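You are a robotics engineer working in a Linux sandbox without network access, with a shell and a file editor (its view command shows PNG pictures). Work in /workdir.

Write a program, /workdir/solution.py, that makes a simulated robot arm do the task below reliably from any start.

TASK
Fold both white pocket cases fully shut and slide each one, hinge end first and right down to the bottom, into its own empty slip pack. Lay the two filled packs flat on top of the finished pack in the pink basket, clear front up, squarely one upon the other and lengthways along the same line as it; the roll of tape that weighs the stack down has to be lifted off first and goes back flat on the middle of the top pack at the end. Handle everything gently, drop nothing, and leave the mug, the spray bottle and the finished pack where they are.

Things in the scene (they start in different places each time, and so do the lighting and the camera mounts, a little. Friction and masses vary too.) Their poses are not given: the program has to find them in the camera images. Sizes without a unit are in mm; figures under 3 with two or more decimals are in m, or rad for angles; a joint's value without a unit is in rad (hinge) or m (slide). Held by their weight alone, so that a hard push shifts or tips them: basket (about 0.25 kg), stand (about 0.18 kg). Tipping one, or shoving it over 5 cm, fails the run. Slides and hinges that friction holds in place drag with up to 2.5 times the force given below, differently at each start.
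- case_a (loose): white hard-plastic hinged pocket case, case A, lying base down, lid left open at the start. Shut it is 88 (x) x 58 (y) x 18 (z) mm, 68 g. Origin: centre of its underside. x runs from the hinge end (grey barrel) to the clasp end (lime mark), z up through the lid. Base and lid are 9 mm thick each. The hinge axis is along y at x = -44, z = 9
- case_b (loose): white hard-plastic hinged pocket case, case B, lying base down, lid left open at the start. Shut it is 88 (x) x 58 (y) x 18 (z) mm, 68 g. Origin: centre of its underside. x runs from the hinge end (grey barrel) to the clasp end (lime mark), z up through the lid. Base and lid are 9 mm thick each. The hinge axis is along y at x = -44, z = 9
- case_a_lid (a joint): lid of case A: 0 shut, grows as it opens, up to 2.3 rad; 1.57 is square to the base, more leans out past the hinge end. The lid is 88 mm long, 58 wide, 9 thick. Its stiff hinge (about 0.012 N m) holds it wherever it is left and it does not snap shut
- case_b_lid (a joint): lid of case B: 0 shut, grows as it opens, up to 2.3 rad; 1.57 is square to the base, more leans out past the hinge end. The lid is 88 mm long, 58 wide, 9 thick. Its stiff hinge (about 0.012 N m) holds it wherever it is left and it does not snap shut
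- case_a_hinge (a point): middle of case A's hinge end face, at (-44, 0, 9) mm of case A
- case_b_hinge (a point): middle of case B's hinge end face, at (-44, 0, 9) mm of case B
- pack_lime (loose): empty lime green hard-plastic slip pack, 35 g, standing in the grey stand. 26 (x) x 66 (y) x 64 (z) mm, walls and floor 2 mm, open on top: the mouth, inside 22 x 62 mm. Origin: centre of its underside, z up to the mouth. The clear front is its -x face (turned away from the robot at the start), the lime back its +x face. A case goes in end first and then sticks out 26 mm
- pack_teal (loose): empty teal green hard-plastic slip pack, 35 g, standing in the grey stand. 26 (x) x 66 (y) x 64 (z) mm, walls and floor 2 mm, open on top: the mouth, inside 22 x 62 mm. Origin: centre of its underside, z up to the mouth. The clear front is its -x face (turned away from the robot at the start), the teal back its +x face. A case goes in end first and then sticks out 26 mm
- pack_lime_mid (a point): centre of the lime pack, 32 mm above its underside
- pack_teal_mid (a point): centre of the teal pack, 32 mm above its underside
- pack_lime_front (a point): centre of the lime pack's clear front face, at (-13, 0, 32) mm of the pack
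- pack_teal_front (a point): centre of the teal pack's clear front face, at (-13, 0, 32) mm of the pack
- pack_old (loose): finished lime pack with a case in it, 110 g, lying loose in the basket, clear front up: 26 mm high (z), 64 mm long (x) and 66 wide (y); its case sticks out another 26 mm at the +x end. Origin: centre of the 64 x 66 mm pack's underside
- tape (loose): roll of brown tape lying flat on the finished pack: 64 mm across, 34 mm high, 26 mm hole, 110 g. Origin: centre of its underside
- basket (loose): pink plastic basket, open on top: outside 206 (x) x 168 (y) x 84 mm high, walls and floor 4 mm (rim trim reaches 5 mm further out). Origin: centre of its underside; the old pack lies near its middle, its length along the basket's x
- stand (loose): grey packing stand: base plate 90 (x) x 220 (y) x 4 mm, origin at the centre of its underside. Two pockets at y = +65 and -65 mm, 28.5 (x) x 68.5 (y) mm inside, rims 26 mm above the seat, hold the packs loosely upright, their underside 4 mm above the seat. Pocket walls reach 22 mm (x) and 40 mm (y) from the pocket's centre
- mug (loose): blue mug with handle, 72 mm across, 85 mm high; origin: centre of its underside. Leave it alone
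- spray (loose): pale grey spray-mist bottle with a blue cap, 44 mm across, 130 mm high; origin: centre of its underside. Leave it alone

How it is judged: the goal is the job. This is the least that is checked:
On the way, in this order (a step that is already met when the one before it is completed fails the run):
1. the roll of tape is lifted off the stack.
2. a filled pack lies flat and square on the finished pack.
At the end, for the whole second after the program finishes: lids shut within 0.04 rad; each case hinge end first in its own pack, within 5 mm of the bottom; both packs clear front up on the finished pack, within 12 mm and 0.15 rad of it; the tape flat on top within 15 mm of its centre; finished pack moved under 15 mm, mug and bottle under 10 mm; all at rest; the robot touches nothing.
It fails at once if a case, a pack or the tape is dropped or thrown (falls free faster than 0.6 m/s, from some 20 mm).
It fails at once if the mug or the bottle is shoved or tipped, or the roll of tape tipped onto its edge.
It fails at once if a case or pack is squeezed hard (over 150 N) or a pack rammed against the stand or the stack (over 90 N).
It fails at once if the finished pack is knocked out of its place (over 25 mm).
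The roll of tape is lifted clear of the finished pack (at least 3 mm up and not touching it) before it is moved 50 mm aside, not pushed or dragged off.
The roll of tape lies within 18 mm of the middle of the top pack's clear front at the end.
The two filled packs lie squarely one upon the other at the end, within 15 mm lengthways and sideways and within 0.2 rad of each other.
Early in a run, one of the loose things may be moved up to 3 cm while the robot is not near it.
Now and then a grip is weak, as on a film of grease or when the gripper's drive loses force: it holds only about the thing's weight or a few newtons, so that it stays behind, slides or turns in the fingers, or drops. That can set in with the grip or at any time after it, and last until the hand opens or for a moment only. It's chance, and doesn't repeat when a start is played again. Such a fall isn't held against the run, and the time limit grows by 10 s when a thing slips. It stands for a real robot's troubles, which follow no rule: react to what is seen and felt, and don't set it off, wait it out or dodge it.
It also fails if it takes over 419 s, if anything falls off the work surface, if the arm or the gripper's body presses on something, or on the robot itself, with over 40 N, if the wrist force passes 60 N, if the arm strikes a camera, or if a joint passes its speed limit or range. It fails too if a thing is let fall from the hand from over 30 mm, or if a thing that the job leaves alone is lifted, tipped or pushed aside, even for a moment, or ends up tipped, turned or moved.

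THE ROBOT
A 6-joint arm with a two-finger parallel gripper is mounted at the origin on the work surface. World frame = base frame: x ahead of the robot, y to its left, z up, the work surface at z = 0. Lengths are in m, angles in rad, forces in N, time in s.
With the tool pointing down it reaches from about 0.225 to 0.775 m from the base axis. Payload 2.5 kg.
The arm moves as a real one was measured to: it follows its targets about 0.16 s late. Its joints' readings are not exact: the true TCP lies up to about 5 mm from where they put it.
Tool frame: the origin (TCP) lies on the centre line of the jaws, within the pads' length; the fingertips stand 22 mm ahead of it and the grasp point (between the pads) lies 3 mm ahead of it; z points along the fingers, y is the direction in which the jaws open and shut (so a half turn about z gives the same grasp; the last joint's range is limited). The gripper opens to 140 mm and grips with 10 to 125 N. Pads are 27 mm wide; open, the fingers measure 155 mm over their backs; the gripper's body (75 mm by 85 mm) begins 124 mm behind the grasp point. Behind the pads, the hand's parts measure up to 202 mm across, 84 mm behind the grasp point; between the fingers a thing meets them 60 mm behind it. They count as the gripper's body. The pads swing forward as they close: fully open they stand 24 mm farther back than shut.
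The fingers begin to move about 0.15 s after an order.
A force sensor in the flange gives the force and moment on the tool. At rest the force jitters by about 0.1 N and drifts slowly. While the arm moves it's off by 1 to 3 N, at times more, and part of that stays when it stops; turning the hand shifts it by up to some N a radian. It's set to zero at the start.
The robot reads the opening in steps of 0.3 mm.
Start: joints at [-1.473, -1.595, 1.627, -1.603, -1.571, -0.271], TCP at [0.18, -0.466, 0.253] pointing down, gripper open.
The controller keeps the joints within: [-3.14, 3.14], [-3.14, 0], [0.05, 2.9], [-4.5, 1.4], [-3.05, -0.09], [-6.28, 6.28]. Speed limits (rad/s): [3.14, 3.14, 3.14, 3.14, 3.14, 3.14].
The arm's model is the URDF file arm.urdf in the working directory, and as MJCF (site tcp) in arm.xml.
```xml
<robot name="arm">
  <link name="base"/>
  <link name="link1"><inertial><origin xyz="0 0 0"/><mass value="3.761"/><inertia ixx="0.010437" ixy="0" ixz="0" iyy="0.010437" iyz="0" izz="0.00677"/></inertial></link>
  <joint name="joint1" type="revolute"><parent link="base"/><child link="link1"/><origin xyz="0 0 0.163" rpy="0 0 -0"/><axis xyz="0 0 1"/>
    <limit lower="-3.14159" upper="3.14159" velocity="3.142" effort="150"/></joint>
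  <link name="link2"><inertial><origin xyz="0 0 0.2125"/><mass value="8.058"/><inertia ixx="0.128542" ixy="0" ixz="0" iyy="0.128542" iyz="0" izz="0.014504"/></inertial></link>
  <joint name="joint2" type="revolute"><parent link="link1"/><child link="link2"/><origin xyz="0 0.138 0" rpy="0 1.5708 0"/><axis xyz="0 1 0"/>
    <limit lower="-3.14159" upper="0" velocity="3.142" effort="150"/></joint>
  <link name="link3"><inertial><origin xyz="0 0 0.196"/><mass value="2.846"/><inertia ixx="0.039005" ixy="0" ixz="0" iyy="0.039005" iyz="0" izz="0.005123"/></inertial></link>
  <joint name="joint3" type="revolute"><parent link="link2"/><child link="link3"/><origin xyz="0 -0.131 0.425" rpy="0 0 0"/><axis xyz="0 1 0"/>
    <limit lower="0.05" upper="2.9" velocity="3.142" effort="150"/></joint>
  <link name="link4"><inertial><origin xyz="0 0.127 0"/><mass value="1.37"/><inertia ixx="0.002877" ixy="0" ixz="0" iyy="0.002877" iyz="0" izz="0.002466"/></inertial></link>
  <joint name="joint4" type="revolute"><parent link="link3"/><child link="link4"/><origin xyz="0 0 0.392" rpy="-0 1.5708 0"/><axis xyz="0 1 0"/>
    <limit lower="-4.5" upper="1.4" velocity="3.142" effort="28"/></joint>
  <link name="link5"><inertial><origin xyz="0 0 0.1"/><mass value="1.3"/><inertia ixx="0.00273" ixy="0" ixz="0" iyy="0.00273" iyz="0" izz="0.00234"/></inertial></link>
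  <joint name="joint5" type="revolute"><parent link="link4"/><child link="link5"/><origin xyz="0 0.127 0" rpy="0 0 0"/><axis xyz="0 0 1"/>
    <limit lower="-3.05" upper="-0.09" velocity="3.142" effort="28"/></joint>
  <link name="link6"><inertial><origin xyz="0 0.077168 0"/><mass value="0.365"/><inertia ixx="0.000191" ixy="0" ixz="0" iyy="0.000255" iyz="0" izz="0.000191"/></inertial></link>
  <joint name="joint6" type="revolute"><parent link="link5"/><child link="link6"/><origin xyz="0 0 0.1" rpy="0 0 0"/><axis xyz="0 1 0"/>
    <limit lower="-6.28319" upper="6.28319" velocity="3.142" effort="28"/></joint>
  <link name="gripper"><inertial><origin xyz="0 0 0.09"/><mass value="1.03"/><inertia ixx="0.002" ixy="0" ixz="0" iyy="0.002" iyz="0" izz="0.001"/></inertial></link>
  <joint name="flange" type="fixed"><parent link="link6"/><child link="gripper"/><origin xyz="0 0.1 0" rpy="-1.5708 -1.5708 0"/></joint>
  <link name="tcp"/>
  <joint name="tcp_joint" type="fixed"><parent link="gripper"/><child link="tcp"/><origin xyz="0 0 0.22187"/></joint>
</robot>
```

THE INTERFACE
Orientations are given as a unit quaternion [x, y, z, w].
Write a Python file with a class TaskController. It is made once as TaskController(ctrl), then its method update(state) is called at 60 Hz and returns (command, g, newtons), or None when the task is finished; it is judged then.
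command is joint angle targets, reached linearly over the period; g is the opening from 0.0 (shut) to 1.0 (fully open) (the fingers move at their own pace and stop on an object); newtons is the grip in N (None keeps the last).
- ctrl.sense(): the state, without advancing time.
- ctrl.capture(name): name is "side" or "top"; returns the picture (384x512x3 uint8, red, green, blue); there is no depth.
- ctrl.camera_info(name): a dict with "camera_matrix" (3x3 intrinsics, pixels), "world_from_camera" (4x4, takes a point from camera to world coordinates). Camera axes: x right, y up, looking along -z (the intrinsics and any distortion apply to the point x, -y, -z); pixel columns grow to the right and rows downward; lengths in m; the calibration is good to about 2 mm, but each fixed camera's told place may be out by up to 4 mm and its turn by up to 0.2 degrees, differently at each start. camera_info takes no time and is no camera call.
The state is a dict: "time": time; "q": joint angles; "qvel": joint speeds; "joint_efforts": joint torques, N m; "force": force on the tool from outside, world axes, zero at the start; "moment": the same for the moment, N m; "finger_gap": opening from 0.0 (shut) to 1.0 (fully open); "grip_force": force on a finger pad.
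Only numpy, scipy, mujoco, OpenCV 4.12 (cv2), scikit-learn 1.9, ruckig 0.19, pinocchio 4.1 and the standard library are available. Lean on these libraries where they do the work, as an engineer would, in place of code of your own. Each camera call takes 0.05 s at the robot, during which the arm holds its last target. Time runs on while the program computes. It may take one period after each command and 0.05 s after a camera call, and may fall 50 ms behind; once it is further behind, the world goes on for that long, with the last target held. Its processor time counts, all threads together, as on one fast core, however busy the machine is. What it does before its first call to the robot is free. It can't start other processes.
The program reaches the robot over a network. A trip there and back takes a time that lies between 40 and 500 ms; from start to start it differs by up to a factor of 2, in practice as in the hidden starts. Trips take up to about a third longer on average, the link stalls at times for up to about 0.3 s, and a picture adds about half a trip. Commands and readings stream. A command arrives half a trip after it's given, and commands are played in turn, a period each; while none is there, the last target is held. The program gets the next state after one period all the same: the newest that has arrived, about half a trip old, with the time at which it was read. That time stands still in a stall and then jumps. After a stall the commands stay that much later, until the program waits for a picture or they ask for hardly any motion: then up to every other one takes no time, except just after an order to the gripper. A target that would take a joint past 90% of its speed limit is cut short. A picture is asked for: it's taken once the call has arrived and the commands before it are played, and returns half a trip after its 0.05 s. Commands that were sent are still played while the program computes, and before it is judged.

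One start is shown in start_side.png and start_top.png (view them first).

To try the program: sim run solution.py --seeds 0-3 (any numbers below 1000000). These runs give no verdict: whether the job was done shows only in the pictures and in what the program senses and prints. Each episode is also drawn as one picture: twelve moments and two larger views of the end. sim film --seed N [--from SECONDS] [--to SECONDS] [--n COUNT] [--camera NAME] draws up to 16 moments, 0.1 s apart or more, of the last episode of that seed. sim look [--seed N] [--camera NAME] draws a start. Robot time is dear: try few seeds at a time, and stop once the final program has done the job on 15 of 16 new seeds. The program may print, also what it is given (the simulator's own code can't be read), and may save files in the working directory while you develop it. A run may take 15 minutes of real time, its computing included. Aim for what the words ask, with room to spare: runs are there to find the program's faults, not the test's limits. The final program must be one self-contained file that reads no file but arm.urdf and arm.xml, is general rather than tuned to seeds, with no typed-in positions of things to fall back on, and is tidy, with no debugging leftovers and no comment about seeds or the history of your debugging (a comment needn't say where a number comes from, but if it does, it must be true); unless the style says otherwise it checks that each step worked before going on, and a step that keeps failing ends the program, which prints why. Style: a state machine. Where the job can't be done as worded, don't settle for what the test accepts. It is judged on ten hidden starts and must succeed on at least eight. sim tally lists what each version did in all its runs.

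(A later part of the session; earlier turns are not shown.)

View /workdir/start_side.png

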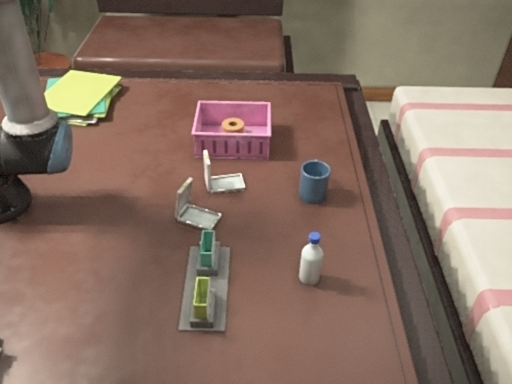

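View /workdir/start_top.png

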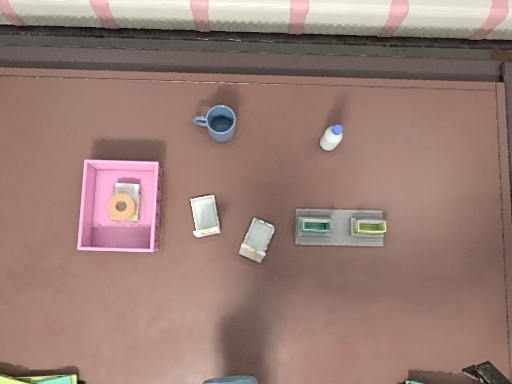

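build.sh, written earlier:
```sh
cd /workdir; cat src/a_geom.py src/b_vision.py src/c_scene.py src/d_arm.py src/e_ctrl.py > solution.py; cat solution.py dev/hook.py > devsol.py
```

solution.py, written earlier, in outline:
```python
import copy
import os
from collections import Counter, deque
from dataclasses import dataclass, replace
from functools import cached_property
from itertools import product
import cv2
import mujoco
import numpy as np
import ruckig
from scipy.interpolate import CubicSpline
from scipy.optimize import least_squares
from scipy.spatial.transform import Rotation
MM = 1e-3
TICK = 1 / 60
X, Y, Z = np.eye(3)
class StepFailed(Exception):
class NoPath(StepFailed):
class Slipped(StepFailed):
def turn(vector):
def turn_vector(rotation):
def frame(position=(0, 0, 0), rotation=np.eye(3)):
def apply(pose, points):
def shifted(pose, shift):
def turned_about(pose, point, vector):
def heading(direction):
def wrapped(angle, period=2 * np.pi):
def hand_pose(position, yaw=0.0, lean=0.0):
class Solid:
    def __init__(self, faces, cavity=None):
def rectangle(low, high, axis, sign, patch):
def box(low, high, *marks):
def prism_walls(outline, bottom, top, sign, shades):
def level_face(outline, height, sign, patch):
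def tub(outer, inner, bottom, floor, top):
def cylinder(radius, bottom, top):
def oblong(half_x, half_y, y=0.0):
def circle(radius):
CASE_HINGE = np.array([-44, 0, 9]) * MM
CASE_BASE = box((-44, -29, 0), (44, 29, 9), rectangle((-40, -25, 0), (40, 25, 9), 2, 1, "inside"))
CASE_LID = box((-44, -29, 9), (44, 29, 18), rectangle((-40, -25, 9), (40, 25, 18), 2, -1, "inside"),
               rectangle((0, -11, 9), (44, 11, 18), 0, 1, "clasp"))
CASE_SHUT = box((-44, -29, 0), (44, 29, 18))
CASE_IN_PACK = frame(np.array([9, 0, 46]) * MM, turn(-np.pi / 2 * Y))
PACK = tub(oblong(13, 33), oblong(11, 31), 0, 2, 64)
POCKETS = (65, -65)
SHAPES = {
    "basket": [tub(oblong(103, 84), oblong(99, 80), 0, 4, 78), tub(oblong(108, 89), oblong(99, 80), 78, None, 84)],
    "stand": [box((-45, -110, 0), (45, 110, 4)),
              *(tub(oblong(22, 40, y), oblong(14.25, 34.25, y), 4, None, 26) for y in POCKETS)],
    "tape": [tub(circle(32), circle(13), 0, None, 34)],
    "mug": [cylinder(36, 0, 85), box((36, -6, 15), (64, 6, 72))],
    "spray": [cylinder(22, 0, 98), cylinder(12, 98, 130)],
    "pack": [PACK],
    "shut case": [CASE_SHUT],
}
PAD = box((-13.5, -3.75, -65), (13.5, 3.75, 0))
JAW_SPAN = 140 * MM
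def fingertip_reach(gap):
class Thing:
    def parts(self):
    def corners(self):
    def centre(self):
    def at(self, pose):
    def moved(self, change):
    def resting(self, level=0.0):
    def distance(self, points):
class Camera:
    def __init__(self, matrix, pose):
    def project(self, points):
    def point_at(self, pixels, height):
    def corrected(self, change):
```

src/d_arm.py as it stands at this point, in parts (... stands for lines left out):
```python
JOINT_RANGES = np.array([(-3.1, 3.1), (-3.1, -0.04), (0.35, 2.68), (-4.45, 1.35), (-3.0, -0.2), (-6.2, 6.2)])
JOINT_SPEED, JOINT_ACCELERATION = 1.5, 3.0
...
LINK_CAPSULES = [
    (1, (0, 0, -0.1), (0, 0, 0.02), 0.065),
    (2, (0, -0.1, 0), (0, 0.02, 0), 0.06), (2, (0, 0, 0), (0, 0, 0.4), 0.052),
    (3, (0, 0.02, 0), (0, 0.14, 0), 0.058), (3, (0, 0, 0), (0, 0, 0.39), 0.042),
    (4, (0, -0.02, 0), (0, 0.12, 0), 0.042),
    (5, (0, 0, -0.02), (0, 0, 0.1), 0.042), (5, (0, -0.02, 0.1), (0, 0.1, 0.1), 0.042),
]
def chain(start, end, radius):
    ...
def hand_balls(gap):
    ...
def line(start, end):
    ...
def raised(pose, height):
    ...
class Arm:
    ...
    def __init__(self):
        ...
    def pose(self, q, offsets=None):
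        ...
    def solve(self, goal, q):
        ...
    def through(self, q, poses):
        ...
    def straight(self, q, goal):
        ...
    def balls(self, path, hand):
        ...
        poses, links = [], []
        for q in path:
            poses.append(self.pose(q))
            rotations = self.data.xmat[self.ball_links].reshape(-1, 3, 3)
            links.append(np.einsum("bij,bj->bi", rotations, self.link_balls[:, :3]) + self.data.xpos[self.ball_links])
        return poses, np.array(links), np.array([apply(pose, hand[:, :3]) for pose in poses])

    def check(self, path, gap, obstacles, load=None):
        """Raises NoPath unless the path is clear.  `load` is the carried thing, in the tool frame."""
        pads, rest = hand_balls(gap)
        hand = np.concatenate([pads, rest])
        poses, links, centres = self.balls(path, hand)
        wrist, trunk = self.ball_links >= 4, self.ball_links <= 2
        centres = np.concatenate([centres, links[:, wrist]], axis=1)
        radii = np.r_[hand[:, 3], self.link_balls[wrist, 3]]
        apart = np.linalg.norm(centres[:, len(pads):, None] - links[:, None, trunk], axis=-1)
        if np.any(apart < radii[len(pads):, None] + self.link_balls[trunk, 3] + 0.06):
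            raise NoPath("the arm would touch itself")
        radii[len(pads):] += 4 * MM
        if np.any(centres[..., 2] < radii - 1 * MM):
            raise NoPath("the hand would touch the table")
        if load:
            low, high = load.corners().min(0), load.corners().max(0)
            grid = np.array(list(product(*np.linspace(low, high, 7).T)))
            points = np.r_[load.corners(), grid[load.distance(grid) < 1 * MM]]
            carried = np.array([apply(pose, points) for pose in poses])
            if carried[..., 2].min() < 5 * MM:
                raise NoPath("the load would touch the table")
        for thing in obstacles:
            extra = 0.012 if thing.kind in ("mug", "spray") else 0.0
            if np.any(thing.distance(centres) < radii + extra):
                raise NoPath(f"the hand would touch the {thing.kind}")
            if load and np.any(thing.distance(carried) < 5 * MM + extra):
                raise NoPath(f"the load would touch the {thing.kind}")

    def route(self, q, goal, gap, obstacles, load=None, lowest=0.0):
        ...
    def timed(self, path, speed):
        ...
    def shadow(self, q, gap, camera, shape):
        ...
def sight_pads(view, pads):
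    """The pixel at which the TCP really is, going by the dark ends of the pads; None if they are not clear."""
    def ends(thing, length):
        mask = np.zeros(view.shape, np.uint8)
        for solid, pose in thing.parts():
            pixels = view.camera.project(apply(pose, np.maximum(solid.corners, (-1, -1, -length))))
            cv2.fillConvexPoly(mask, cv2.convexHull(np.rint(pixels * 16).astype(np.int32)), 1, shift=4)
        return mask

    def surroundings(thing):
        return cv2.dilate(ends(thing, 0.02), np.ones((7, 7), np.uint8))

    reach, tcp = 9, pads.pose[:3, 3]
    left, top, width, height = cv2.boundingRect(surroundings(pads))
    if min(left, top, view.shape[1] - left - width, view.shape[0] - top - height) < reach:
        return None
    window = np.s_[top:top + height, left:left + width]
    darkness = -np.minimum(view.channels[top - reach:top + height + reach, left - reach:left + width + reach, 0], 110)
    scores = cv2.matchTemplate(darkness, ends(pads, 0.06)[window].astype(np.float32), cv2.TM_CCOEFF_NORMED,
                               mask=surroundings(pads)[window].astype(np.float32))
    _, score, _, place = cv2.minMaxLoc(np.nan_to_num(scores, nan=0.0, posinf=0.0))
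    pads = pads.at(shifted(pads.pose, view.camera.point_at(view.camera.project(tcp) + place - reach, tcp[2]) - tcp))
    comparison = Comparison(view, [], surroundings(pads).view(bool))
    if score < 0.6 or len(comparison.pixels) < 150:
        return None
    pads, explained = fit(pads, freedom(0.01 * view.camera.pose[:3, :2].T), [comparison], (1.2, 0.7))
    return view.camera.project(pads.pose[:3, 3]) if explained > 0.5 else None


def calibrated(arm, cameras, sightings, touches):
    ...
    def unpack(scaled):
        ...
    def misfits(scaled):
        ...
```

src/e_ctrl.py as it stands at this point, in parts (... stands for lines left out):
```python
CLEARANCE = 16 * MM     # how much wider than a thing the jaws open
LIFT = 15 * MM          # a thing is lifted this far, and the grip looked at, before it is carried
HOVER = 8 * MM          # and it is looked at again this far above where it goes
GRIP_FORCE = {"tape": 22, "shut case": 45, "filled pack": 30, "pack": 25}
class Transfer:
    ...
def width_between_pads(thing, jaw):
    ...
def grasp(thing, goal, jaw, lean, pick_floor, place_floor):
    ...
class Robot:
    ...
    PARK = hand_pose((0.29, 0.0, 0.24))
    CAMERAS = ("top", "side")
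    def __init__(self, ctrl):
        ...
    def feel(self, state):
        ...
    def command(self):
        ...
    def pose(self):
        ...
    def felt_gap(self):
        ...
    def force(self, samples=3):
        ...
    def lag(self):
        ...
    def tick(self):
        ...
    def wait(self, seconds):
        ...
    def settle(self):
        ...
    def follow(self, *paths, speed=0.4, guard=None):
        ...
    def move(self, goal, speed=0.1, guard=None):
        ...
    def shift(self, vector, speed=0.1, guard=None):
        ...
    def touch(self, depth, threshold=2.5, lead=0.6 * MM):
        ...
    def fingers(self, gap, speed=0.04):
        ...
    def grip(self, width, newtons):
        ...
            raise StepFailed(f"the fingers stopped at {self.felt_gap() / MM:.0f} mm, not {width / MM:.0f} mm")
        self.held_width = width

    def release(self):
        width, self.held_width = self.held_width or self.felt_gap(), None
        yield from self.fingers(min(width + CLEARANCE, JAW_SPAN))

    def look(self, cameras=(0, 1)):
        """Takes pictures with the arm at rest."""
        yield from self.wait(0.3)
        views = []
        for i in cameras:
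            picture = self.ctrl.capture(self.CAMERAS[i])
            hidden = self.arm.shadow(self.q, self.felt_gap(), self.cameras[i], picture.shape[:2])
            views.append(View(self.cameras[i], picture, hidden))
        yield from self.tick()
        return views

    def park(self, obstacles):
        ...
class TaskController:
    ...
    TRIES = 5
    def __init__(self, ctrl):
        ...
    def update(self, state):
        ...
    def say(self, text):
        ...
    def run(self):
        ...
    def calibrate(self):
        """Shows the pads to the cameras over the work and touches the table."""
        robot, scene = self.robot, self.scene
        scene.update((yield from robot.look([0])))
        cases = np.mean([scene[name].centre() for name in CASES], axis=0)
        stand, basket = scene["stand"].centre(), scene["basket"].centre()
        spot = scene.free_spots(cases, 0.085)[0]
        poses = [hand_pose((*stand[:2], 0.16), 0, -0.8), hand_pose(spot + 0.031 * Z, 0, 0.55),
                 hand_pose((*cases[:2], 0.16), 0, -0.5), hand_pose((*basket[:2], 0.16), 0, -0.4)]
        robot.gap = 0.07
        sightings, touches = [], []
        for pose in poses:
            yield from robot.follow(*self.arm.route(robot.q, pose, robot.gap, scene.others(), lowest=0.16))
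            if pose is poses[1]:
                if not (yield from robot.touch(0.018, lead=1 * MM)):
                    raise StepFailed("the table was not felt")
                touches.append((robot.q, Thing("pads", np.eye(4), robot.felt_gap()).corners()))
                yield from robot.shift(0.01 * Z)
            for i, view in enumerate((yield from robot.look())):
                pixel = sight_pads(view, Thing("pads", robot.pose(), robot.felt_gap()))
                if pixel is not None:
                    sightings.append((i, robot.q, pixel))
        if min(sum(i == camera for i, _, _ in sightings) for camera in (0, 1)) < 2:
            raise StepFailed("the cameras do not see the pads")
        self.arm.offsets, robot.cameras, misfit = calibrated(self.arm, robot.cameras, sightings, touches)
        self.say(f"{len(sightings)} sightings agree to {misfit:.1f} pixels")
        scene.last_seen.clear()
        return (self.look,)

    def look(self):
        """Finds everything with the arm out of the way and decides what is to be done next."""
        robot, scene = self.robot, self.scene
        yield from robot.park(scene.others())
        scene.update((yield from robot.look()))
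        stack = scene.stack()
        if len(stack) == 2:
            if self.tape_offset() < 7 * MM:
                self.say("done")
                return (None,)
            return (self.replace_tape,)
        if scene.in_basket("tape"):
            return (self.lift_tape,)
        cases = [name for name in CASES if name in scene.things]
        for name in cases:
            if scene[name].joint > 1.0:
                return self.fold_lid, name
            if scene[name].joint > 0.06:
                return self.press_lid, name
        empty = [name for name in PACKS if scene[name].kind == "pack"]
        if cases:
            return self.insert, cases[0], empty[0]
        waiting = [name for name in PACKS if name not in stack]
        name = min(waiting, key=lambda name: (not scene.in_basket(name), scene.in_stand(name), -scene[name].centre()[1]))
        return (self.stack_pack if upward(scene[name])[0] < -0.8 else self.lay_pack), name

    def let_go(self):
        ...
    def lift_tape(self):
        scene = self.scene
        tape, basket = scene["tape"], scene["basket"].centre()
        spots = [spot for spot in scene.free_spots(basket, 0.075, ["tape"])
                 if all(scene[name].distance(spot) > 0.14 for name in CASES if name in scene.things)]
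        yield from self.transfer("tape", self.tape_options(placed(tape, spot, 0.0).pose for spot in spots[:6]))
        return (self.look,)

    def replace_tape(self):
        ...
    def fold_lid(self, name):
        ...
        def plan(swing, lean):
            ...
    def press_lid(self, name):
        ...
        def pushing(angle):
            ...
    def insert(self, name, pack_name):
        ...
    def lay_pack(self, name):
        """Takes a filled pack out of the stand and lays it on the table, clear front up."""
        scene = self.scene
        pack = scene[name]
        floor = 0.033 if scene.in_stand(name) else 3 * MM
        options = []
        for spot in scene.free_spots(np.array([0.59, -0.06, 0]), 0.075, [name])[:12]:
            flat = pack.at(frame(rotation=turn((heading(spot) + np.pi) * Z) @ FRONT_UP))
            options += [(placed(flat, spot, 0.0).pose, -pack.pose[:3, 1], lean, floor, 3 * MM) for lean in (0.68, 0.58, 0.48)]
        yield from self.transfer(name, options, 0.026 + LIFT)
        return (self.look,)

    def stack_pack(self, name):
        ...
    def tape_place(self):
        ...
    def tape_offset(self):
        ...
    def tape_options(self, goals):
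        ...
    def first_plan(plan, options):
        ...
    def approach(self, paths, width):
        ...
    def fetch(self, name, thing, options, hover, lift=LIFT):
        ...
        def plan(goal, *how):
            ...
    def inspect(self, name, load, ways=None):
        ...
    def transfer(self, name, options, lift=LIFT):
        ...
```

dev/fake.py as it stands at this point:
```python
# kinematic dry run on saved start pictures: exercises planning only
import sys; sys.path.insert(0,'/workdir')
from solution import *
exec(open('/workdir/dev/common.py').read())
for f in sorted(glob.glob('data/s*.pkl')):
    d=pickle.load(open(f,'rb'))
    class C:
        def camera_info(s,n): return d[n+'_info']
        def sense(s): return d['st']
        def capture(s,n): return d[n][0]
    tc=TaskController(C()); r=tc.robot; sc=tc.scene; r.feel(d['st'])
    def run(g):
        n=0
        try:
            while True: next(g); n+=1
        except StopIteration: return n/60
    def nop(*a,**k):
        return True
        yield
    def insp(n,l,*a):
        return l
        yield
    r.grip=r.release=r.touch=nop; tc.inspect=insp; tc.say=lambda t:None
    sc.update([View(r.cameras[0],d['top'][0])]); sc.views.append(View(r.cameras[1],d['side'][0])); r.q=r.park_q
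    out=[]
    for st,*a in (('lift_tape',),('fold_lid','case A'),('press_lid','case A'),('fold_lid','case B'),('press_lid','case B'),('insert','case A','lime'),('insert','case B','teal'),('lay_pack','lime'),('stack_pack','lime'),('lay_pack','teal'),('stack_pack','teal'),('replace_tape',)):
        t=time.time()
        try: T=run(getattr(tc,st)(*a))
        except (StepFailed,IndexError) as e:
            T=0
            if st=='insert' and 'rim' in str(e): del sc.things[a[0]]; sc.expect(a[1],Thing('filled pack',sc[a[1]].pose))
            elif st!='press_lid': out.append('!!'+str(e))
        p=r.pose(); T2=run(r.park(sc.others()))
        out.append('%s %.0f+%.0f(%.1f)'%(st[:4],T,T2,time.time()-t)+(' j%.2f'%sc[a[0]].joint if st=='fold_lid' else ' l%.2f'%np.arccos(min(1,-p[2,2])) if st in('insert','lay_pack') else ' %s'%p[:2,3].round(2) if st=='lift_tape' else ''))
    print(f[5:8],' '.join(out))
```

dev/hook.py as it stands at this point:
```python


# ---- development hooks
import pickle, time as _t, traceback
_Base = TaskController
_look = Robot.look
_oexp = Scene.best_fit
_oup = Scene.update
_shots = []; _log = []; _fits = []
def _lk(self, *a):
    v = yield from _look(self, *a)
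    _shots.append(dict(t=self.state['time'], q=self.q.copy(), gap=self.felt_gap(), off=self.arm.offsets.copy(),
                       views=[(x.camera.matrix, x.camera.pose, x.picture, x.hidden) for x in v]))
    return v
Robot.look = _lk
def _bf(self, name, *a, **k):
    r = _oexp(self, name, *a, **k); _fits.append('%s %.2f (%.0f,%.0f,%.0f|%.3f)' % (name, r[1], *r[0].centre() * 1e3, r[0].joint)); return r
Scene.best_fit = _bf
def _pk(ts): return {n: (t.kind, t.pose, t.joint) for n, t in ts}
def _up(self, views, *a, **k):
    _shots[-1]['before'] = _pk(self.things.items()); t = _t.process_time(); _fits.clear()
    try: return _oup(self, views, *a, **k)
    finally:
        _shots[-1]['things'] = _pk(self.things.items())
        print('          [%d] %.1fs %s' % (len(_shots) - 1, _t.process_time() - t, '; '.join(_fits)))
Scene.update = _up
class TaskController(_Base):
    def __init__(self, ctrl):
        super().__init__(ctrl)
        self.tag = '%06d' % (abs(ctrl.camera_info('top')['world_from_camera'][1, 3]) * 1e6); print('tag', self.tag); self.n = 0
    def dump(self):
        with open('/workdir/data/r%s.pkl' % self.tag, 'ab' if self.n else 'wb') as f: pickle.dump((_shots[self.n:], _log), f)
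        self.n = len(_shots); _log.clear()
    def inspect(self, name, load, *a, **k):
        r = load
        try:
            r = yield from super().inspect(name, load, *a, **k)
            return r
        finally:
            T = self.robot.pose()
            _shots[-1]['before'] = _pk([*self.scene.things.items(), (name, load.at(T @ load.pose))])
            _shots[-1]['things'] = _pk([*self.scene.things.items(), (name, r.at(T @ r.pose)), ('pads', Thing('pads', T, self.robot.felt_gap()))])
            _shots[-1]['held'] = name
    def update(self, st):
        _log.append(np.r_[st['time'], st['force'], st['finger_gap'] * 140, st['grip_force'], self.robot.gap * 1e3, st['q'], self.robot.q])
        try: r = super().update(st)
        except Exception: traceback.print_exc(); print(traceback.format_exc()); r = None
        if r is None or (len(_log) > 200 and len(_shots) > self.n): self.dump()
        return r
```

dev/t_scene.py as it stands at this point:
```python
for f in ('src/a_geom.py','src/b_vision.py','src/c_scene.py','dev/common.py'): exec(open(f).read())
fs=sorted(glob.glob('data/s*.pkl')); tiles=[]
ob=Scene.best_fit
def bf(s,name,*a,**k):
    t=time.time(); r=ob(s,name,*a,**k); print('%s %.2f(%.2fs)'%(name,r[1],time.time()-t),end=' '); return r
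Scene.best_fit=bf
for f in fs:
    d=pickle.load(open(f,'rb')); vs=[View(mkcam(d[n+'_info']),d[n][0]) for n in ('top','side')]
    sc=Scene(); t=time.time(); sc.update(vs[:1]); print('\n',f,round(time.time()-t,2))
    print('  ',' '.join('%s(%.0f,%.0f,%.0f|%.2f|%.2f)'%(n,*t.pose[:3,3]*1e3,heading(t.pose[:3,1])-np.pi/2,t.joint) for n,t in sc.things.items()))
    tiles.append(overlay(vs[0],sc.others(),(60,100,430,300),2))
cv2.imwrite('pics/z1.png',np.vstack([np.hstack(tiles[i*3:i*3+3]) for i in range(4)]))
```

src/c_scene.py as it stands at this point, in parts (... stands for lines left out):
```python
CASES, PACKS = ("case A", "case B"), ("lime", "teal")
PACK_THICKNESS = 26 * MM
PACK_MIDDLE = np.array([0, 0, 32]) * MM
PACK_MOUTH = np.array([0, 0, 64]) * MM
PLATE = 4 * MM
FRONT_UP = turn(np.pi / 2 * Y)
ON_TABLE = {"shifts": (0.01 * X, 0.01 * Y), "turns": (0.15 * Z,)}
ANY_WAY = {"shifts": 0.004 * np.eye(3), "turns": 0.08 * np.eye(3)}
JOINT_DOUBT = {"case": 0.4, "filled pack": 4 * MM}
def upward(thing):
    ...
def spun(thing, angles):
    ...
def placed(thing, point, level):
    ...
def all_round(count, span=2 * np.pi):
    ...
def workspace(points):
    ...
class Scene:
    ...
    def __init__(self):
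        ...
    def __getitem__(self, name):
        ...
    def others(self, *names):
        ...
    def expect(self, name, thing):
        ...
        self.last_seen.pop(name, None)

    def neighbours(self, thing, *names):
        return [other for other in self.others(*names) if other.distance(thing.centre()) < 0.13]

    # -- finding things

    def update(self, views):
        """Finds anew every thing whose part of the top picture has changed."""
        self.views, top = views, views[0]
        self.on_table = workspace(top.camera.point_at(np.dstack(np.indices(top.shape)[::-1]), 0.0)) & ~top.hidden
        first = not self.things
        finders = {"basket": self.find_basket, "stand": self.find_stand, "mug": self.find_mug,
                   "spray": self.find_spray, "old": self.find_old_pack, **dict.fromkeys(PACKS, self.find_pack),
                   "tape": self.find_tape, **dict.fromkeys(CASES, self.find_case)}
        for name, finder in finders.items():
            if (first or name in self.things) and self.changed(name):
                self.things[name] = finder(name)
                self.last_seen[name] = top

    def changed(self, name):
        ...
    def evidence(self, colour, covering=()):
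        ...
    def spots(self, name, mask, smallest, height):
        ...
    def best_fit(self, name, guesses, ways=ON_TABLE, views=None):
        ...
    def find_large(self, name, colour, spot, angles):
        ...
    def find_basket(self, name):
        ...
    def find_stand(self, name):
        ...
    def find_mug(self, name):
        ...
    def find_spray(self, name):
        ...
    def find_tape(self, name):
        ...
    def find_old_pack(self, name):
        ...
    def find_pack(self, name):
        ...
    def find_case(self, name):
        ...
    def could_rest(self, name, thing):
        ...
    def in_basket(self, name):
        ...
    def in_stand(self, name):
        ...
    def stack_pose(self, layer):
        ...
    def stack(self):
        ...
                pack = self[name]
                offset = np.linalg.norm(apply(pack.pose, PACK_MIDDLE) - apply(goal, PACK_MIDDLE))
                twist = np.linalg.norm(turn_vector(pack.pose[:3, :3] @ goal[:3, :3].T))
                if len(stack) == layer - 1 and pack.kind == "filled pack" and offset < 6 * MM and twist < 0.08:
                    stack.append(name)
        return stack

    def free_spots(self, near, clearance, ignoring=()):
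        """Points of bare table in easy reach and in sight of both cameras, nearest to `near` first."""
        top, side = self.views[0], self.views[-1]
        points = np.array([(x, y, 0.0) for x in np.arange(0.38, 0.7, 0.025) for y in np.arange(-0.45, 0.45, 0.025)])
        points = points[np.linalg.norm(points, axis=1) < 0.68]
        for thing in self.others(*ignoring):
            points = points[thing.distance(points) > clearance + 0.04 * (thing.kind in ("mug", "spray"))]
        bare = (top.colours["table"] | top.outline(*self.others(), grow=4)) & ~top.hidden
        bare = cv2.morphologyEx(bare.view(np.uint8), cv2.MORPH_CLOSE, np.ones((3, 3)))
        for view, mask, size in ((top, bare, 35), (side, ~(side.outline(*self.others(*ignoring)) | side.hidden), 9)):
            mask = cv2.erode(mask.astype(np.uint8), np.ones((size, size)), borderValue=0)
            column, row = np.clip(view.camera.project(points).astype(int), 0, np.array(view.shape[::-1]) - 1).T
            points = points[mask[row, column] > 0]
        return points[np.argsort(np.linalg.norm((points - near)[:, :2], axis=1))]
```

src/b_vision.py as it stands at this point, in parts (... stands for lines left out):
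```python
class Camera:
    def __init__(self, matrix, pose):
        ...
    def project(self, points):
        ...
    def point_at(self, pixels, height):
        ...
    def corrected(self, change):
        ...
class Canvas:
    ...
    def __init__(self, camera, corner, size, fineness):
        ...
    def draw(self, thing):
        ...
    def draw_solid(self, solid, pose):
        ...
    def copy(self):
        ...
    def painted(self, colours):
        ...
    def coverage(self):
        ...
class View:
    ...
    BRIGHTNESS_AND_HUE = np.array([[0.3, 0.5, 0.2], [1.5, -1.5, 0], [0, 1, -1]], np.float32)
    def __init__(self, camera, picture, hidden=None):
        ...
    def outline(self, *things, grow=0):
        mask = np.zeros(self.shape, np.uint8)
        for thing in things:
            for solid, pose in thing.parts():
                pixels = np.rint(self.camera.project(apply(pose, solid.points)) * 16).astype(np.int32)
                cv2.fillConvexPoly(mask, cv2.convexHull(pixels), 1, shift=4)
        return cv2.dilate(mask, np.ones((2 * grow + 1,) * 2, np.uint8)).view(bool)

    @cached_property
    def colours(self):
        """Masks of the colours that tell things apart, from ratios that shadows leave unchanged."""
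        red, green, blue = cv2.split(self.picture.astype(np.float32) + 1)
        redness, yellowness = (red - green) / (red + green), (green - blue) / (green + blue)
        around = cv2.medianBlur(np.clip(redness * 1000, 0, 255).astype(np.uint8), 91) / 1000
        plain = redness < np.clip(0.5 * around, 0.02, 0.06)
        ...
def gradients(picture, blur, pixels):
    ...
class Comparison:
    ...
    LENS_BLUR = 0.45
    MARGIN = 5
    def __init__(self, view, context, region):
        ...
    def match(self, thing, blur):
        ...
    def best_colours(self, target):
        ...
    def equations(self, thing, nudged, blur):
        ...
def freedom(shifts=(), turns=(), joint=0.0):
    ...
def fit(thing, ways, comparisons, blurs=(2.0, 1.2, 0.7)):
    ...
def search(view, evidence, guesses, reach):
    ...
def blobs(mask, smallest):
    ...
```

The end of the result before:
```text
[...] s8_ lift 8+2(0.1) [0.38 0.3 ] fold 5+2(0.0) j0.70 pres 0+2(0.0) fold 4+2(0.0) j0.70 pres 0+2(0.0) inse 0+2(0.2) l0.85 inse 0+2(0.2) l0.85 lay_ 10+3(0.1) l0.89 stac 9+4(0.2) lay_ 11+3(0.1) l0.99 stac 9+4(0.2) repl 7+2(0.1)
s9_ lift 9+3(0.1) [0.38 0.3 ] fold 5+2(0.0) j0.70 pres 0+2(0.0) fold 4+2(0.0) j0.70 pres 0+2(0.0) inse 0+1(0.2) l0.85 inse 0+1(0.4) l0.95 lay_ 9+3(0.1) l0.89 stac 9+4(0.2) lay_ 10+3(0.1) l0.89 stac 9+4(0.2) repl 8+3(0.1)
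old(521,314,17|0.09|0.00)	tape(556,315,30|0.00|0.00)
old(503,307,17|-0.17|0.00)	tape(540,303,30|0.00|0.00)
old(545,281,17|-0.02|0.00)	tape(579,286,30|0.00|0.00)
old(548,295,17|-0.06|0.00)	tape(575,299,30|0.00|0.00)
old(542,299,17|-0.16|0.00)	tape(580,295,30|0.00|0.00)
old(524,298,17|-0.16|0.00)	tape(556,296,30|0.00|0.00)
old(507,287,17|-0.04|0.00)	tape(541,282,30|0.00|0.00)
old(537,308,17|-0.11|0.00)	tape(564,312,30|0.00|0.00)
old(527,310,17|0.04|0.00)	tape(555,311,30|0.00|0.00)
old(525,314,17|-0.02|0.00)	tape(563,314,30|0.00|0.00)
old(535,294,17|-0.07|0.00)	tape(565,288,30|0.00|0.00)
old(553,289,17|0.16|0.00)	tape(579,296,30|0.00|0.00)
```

```bash
cd /workdir; time sim run devsol.py --seeds 1
```

```text
seed 1: ran (16.47 s, 3.78 s of it while the program computed)
  peaks (forces smoothed over 0.04 s; joint_speed as a share of its limit): {'wrist_N': 1.13, 'joint_speed': 0.39}
  printed:
    tag 005715
       0.0 s  calibrate
              [0] 1.9s basket 0.60 (556,319,60|0.000); stand 0.30 (550,-257,11|0.000); old 0.54 (561,318,17|0.002); lime 0.74 (557,-196,36|0.000); teal 0.76 (544,-321,36|0.000); tape 0.65 (556,315,47|0.000); case A 0.76 (462,-15,27|1.832); case B 0.79 (527,118,28|1.733)
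       5.5 s  'calibrate' failed: the hand would touch the case
       5.5 s  calibrate
              [2] 0.3s stand 0.51 (548,-256,11|0.000); lime 0.64 (557,-196,36|0.000); teal 0.40 (543,-320,36|0.000)
       8.3 s  'calibrate' failed: the hand would touch the case
       8.3 s  calibrate
              [4] 0.4s stand 0.50 (548,-256,11|0.000); lime 0.63 (557,-196,36|0.000); teal 0.45 (543,-320,36|0.000); case B 0.75 (520,101,28|1.759)
      10.7 s  'calibrate' failed: the hand would touch the case
      10.7 s  calibrate
              [6] 0.1s 
      12.8 s  'calibrate' failed: the hand would touch the case
      12.8 s  calibrate
              [8] 0.1s 
      14.9 s  'calibrate' failed: the hand would touch the case
      14.9 s  giving up on 'calibrate': the hand would touch the case
seed 1 drawn, picture: /workdir/pics/film_15_1.png
1 run

real	0m16.165s
user	0m0.022s
sys	0m0.004s
```

```bash
cd /workdir; cat > dev/ed.py <<'E'
def sub(f,a,b):
    f='/workdir/src/'+f; s=open(f).read(); assert a in s,(f,a); open(f,'w').write(s.replace(a,b))
def between(f,a,b,new):
    f='/workdir/src/'+f; s=open(f).read(); i=s.index(a); j=s.index(b,i) if b else len(s); open(f,'w').write(s[:i]+new+s[j:])
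E
python - <<'E'
exec(open('dev/ed.py').read())
sub('d_arm.py','def check(self, path, gap, obstacles, load=None):','def check(self, path, gap, obstacles, load=None, margin=0.0):')
sub('d_arm.py','extra = 0.012 if thing.kind in ("mug", "spray") else 0.0','extra = margin + 0.012 * (thing.kind in ("mug", "spray"))')
between('e_ctrl.py','        spot = scene.free_spots(cases, 0.085)[0]','        if min(sum(','''        robot.gap = 0.07

        def clear_pose(spot, lean):
            pose = hand_pose(spot + 0.031 * Z, 0, lean)
            self.arm.check([self.arm.solve(pose, robot.park_q)], robot.gap, scene.others(), margin=0.035)
            self.arm.route(robot.park_q, pose, robot.gap, scene.others(), lowest=0.17)
            return pose

        low = self.first_plan(clear_pose, product(scene.free_spots(cases, 0.06), (0.5, 0.3)))
        sightings, touches = [], []
        for pose in (hand_pose((*stand[:2], 0.17), 0, -0.8), low,
                     hand_pose((*cases[:2], 0.17), 0, -0.5), hand_pose((*basket[:2], 0.17), 0, -0.4)):
            yield from robot.follow(*self.arm.route(robot.q, pose, robot.gap, scene.others(), lowest=0.17))
            if pose is low:
                if not (yield from robot.touch(0.018, lead=1 * MM)):
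                    raise StepFailed("the table was not felt")
                touches.append((robot.q, Thing("pads", np.eye(4), robot.felt_gap()).corners()))
                yield from robot.shift(0.01 * Z)
            for i, view in enumerate((yield from robot.look())):
                pixel = sight_pads(view, Thing("pads", robot.pose(), robot.felt_gap()))
                if pixel is not None:
                    sightings.append((i, robot.q, pixel))
''')
E
sh build.sh; time sim run devsol.py --seeds 1
```

```text
seed 1: ran (28.03 s, 3.24 s of it while the program computed)
  peaks (forces smoothed over 0.04 s; joint_speed as a share of its limit): {'wrist_N': 7.51, 'joint_speed': 0.39}
  printed:
    tag 005715
       0.0 s  calibrate
              [0] 2.0s basket 0.60 (556,319,60|0.000); stand 0.30 (550,-257,11|0.000); old 0.54 (561,318,17|0.002); lime 0.74 (557,-196,36|0.000); teal 0.76 (544,-321,36|0.000); tape 0.65 (556,315,47|0.000); case A 0.76 (462,-15,27|1.832); case B 0.79 (527,118,28|1.733)
      22.6 s  'calibrate' failed: the cameras do not see the pads
      22.6 s  calibrate
              [5] 1.0s basket 0.64 (556,319,60|0.000); stand 0.65 (548,-255,11|0.000); old 0.52 (562,318,17|-0.001); lime 0.78 (554,-191,36|0.000); teal 0.73 (544,-320,36|0.000)
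      23.3 s  'calibrate' failed: cannot see the tape
      23.3 s  calibrate
              [6] 0.1s 
      24.9 s  'calibrate' failed: cannot see the tape
      24.9 s  calibrate
              [7] 0.1s 
      25.7 s  'calibrate' failed: cannot see the tape
      25.7 s  calibrate
              [8] 0.1s 
      26.5 s  'calibrate' failed: cannot see the tape
      26.5 s  giving up on 'calibrate': cannot see the tape
seed 1 drawn, picture: /workdir/pics/film_16_1.png
1 run

real	0m23.484s
user	0m0.026s
sys	0m0.000s
```

```bash
cd /workdir; cat > dev/rl.py <<'E'
import sys; sys.path.insert(0,'/workdir')
from solution import *
exec(open('/workdir/dev/common.py').read())
def load(tag):
    shots,log=[],[]
    with open('/workdir/data/r%s.pkl'%tag,'rb') as f:
        while True:
            try: s,l=pickle.load(f)
            except EOFError: break
            shots+=s; log+=l
    return shots,np.array(log)
def views(s): return [View(Camera(K,T),p,h) for K,T,p,h in s['views']]
def things(s,k='things'): return {n:Thing(*t) for n,t in s.get(k,{}).items()}
def tile(v,ts,p,r=40,k=4,raw=False):
    a=np.clip(v.camera.project(p).astype(int),r,(512-r,384-r)); b=(a[0]-r,a[1]-r,a[0]+r,a[1]+r)
    return np.ascontiguousarray(overlay(v,[] if raw else ts,b,k))
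def sheet(tiles,n,f='z1'):
    tiles=tiles+[tiles[0]*0]*(-len(tiles)%n)
    cv2.imwrite('/workdir/pics/%s.png'%f,np.vstack([np.hstack(tiles[i:i+n]) for i in range(0,len(tiles),n)]))
E
cat > dev/t_sight.py <<'E'
exec(open('/workdir/dev/rl.py').read())
import solution as S
shots,log=load(sys.argv[1]); arm=Arm(); tiles=[]
of=S.fit; om=cv2.minMaxLoc
def f(*a,**k):
    r=of(*a,**k); print('  expl',round(r[1],2),len(a[2][0].pixels),end=''); f.last=r[0]; return r
def m(a):
    r=om(a); print('  score',round(r[1],2),r[3],end=''); return r
S.fit=f; cv2.minMaxLoc=m
for s in shots[1:5]:
    for v in views(s):
        p=Thing('pads',arm.pose(s['q']),s['gap']); f.last=p
        u=sight_pads(v,p); print('',None if u is None else (u-v.camera.project(p.pose[:3,3])).round(2))
        v.picture=v.picture.copy(); v.picture[v.hidden,2]=150
        tiles.append(tile(v,[f.last],p.pose[:3,3],40,5))
sheet(tiles,4)
E
python dev/t_sight.py 005715
```

View /workdir/pics/z1.png

```text
  score 0.65 (5, 12)  expl 0.5 418 None
  score 0.78 (9, 8)  expl 0.59 848 [ 1.45 -1.34]
  score 0.39 (7, 10) None
  score 0.77 (11, 9)  expl 0.73 431 [ 0.27 -0.63]
  score 0.46 (6, 8) None
  score 0.75 (8, 9)  expl 0.61 608 [ 0.38 -0.7 ]
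  score 0.65 (4, 12) None
  score 0.85 (8, 8)  expl 0.69 403 [-0.06 -0.33]
```

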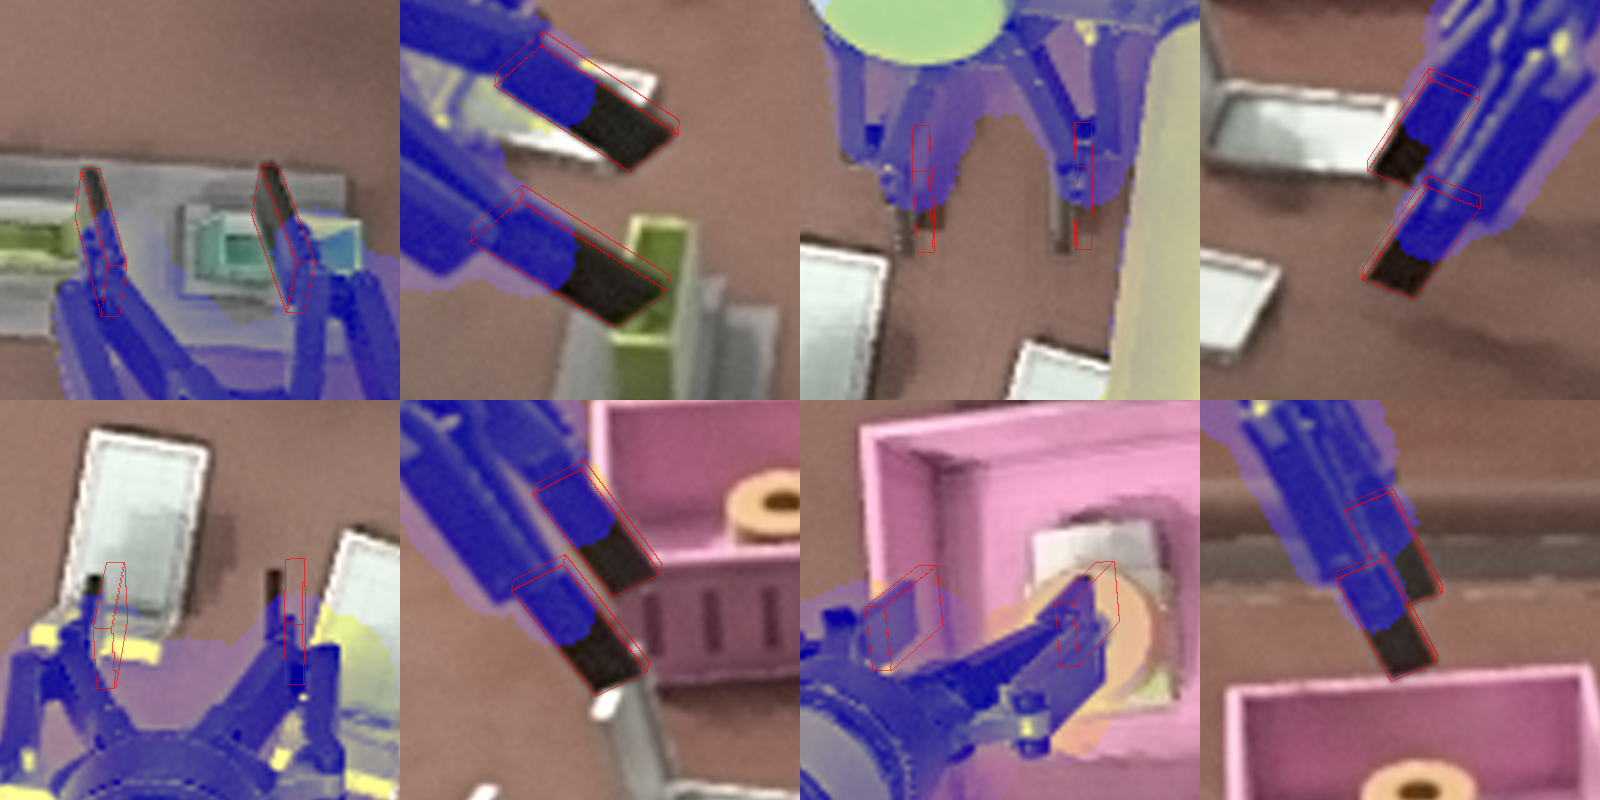

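```bash
cd /workdir; python - <<'E'
exec(open('dev/ed.py').read())
sub('d_arm.py','''    darkness = -np.minimum(view.channels[top - reach:top + height + reach, left - reach:left + width + reach, 0], 110)
''','''    area = view.channels[top - reach:top + height + reach, left - reach:left + width + reach]
    darkness = -np.minimum(area[..., 0] + area[..., 1], 180)
''')
sub('d_arm.py','''    if score < 0.6 or len(comparison.pixels) < 150:''','''    if score < 0.6 or len(comparison.pixels) < 100:''')
sub('d_arm.py','explained > 0.5 else','explained > 0.45 else')
between('e_ctrl.py','        scene.update((yield from robot.look([0])))','        if min(sum(','''        if not scene.things:
            scene.survey((yield from robot.look()))
        cases = np.mean([scene[name].centre() for name in CASES], axis=0)
        robot.gap = 0.0

        def clear_pose(point, lean):
            pose = hand_pose(point, 0, lean)
            self.arm.check([self.arm.solve(pose, robot.park_q)], robot.gap, scene.others(), margin=0.035)
            self.arm.route(robot.park_q, pose, robot.gap, scene.others(), lowest=0.17)
            return pose

        poses = [self.first_plan(clear_pose, product(scene.spots_before_bare_table(near, 0.15), [-0.95]))
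                 for near in (scene["stand"].centre(), cases, scene["basket"].centre())]
        low = self.first_plan(clear_pose, product(scene.free_spots(cases, 0.06) + 0.034 * Z, (0.7, 0.5, 0.3)))
        sightings, touches = [], []
        for pose in (*poses, low):
            yield from robot.follow(*self.arm.route(robot.q, pose, robot.gap, scene.others(), lowest=0.15))
            if pose is low:
                if not (yield from robot.touch(0.018, lead=0.9 * MM)):
                    raise StepFailed("the table was not felt")
                touches.append((robot.q, Thing("pads", np.eye(4)).corners()))
                yield from robot.shift(0.01 * Z)
            for i, view in enumerate((yield from robot.look())):
                pixel = sight_pads(view, Thing("pads", robot.pose()))
                if pixel is not None:
                    sightings.append((i, robot.q, pixel))
''')
sub('e_ctrl.py','''    def look(self, cameras=(0, 1)):''','''    def look(self):''')
sub('e_ctrl.py','''        for i in cameras:
            picture = self.ctrl.capture(self.CAMERAS[i])
            hidden = self.arm.shadow(self.q, self.felt_gap(), self.cameras[i], picture.shape[:2])
            views.append(View(self.cameras[i], picture, hidden))''','''        for name, camera in zip(self.CAMERAS, self.cameras):
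            picture = self.ctrl.capture(name)
            views.append(View(camera, picture, self.arm.shadow(self.q, self.felt_gap(), camera, picture.shape[:2])))''')
sub('c_scene.py','''    def update(self, views):''','''    def survey(self, views):
        """The first look, from above only: the cameras do not agree with each other yet."""
        try:
            self.update(views[:1])
        except StepFailed:
            self.things.clear()
            self.last_seen.clear()
            raise
        self.views = views

    def update(self, views):''')
between('c_scene.py','    def free_spots',None,'''    def grid(self, near, height):
        """Points in easy reach, those nearest to `near` first."""
        points = np.array([(x, y, height) for x in np.arange(0.38, 0.7, 0.02) for y in np.arange(-0.44, 0.45, 0.02)])
        points = points[np.linalg.norm(points[:, :2], axis=1) < 0.7]
        return points[np.argsort(np.linalg.norm((points - near)[:, :2], axis=1))]

    def free_spots(self, near, clearance, *ignoring):
        """Points of bare table that both cameras see."""
        (top, side), points = self.views, self.grid(near, 0.0)
        for thing in self.others(*ignoring):
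            points = points[thing.distance(points) > clearance + 0.03 * (thing.kind in ("mug", "spray"))]
        bare = top.colours["table"] | top.outline(*self.others(), grow=4)
        bare = cv2.morphologyEx(bare.view(np.uint8), cv2.MORPH_CLOSE, np.ones((3, 3)))
        points = top.within(points, bare & ~top.hidden, 17)
        return side.within(points, ~(side.outline(*self.others(*ignoring)) | side.hidden), 2)

    def spots_before_bare_table(self, near, height):
        """Points in the air behind which both cameras see only the table."""
        points = self.grid(near, height)
        for view in self.views:
            points = view.within(points, ~view.outline(*self.others()), 18)
            points = points[workspace(view.camera.point_at(view.camera.project(points), 0.0))]
        return points
''')
sub('b_vision.py','''    @cached_property''','''    def within(self, points, mask, margin):
        """Those of the points that are seen at least `margin` pixels inside a mask."""
        mask = cv2.erode(mask.astype(np.uint8), np.ones((2 * margin + 1,) * 2), borderValue=0)
        column, row = np.clip(self.camera.project(points).astype(int), 0, np.array(self.shape[::-1]) - 1).T
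        return points[mask[row, column] > 0]

    @cached_property''')
sub('e_ctrl.py','0.075, ["tape"])','0.075, "tape")')
sub('e_ctrl.py','0.075, [name])[:12]','0.075, name)[:25]')
sub('d_arm.py','''        """Raises NoPath unless''','''        """Raises NoPath unless''')
s=open('dev/fake.py').read().replace("    out=[]\n","""    out=[]
    import solution as S
    def lk():
        print(r.pose()[:3,3].round(2),end=' '); return []
        yield
    r.look=lk; r.q=d['st']['q']
    try: run(tc.calibrate())
    except StepFailed as e: print(e)
    r.q=r.park_q
""")
open('dev/fake.py','w').write(s)
E
sh build.sh; OMP_NUM_THREADS=1 python dev/fake.py | cut -c1-330
```

```text
[ 0.62 -0.22  0.15] [ 0.66 -0.04  0.15] [0.4  0.26 0.15] [ 0.6  -0.02  0.04] the cameras do not see the pads
s0_ lift 8+2(0.1) [0.38 0.28] fold 5+2(0.0) j0.70 pres 0+2(0.0) fold 4+2(0.0) j0.70 pres 0+2(0.0) inse 0+2(0.2) l0.85 inse 0+2(0.3) l0.85 lay_ 10+3(0.1) l0.89 stac 9+4(0.2) lay_ 11+3(0.1) l0.89 stac 9+4(0.2) repl 7+2(0.1)
[ 0.44 -0.26  0.15] [ 0.62 -0.08  0.15] out of reach
s10 lift 8+3(0.1) [0.38 0.44] fold 5+2(0.0) j0.70 pres 0+2(0.0) fold 4+2(0.0) j0.70 pres 0+2(0.0) inse 0+2(0.2) l0.85 inse 0+2(0.2) l0.85 lay_ 10+3(0.1) l0.89 stac 9+3(0.2) lay_ 11+3(0.1) l0.89 stac 8+3(0.2) repl 8+2(0.1)
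[ 0.62 -0.24  0.15] [ 0.64 -0.08  0.15] [0.42 0.26 0.15] [0.62 0.02 0.04] the cameras do not see the pads
s11 lift 8+2(0.1) [0.4 0.3] fold 5+2(0.0) j0.70 pres 0+2(0.0) fold 4+2(0.0) j0.70 pres 0+2(0.0) inse 0+1(0.2) l0.85 inse 0+1(0.3) l0.85 lay_ 9+3(0.1) l0.89 stac 9+4(0.2) lay_ 10+3(0.1) l0.89 stac 9+4(0.2) repl 7+2(0.1)
[ 0.44 -0.28  0.15] [ 0.64 -0.08  0.15] out of reach
s1_ lift 8+2(0.2) [0.38 0.3 ] fold 5+2(0.0) j0.70 pres 0+2(0.0) fold 4+2(0.0) j0.70 pres 0+2(0.0) inse 0+2(0.3) l0.85 inse 0+1(0.4) l0.85 lay_ 9+3(0.1) l0.89 stac 9+4(0.3) lay_ 10+3(0.1) l0.89 stac 9+4(0.3) repl 7+2(0.2)
[ 0.62 -0.24  0.15] [ 0.64 -0.08  0.15] [0.4  0.26 0.15] [0.6  0.02 0.04] the cameras do not see the pads
s2_ lift 8+3(0.2) [0.4  0.34] fold 5+2(0.0) j0.70 pres 0+2(0.0) fold 4+2(0.0) j0.70 pres 0+2(0.0) inse 0+2(0.3) l1.05 inse 0+1(0.4) l0.85 lay_ 9+3(0.1) l0.89 stac 9+3(0.3) lay_ 10+3(0.1) l0.89 stac 8+3(0.3) repl 7+2(0.2)
[ 0.62 -0.22  0.15] [ 0.62 -0.08  0.15] out of reach
s3_ lift 8+2(0.2) [0.38 0.34] fold 5+2(0.0) j0.70 pres 0+2(0.0) fold 4+2(0.0) j0.70 pres 0+2(0.0) !!the hand would touch the basket inse 0+0(0.0) l0.00 inse 0+2(0.3) l0.85 lay_ 12+3(0.3) l0.89 stac 9+3(0.3) lay_ 10+3(0.2) l0.89 !!the hand would touch the pack stac 0+0(0.7) !!list index out of range repl 0+0(0.0)
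[ 0.62 -0.22  0.15] out of reach
s4_ lift 9+3(0.3) [0.4  0.44] fold 5+2(0.0) j0.70 pres 0+2(0.0) fold 4+2(0.0) j0.70 pres 0+2(0.0) inse 0+2(0.4) l0.85 inse 0+2(0.3) l0.85 lay_ 12+3(0.2) l0.89 stac 9+4(0.2) lay_ 10+3(0.1) l0.89 stac 9+4(0.3) repl 9+3(0.2)
[ 0.62 -0.28  0.15] [ 0.64 -0.06  0.15] [0.4  0.26 0.15] [0.5  0.02 0.04] the cameras do not see the pads
s5_ lift 8+2(0.2) [0.38 0.3 ] fold 4+2(0.0) j0.70 pres 0+2(0.0) fold 4+2(0.0) j0.70 pres 0+2(0.0) inse 0+1(0.3) l0.85 inse 0+1(0.5) l0.85 lay_ 9+3(0.1) l0.89 stac 10+4(0.3) lay_ 10+3(0.1) l0.89 stac 9+4(0.3) repl 7+2(0.2)
[ 0.44 -0.26  0.15] [ 0.62 -0.06  0.15] [0.4  0.26 0.15] [ 0.38 -0.02  0.04] the cameras do not see the pads
s6_ lift 9+3(0.3) [0.38 0.44] fold 4+2(0.0) j0.70 pres 0+2(0.1) fold 4+2(0.1) j0.70 pres 0+2(0.0) inse 0+1(0.3) l0.85 inse 0+1(0.4) l0.85 lay_ 9+3(0.1) l0.89 stac 9+4(0.3) lay_ 10+3(0.1) l0.89 stac 9+4(0.3) repl 9+3(0.2)
[ 0.44 -0.26  0.15] [ 0.6  -0.08  0.15] out of reach
s7_ lift 8+2(0.2) [0.38 0.3 ] fold 4+2(0.0) j0.70 pres 0+2(0.0) fold 4+2(0.0) j0.70 pres 0+2(0.0) inse 0+2(0.4) l0.85 inse 0+2(0.4) l0.85 lay_ 9+3(0.1) l0.89 stac 9+4(0.3) lay_ 11+3(0.2) l0.89 stac 9+4(0.3) repl 7+2(0.2)
[ 0.64 -0.26  0.15] out of reach
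s8_ lift 8+2(0.2) [0.38 0.28] fold 5+2(0.0) j0.70 pres 0+2(0.0) fold 4+2(0.0) j0.70 pres 0+2(0.0) inse 0+2(0.3) l0.85 inse 0+2(0.3) l0.85 lay_ 10+3(0.1) l0.89 stac 9+4(0.3) lay_ 11+3(0.2) l0.99 stac 9+4(0.2) repl 7+2(0.2)
[ 0.62 -0.28  0.15] [ 0.66 -0.06  0.15] [0.42 0.26 0.15] [0.42 0.04 0.04] the cameras do not see the pads
s9_ lift 8+2(0.2) [0.4 0.3] fold 5+2(0.0) j0.70 pres 0+2(0.0) fold 4+2(0.0) j0.70 pres 0+2(0.0) inse 0+1(0.3) l0.85 inse 0+1(0.7) l0.95 lay_ 9+3(0.1) l0.89 stac 9+4(0.3) lay_ 10+3(0.1) l0.89 stac 9+4(0.3) repl 7+2(0.2)
```

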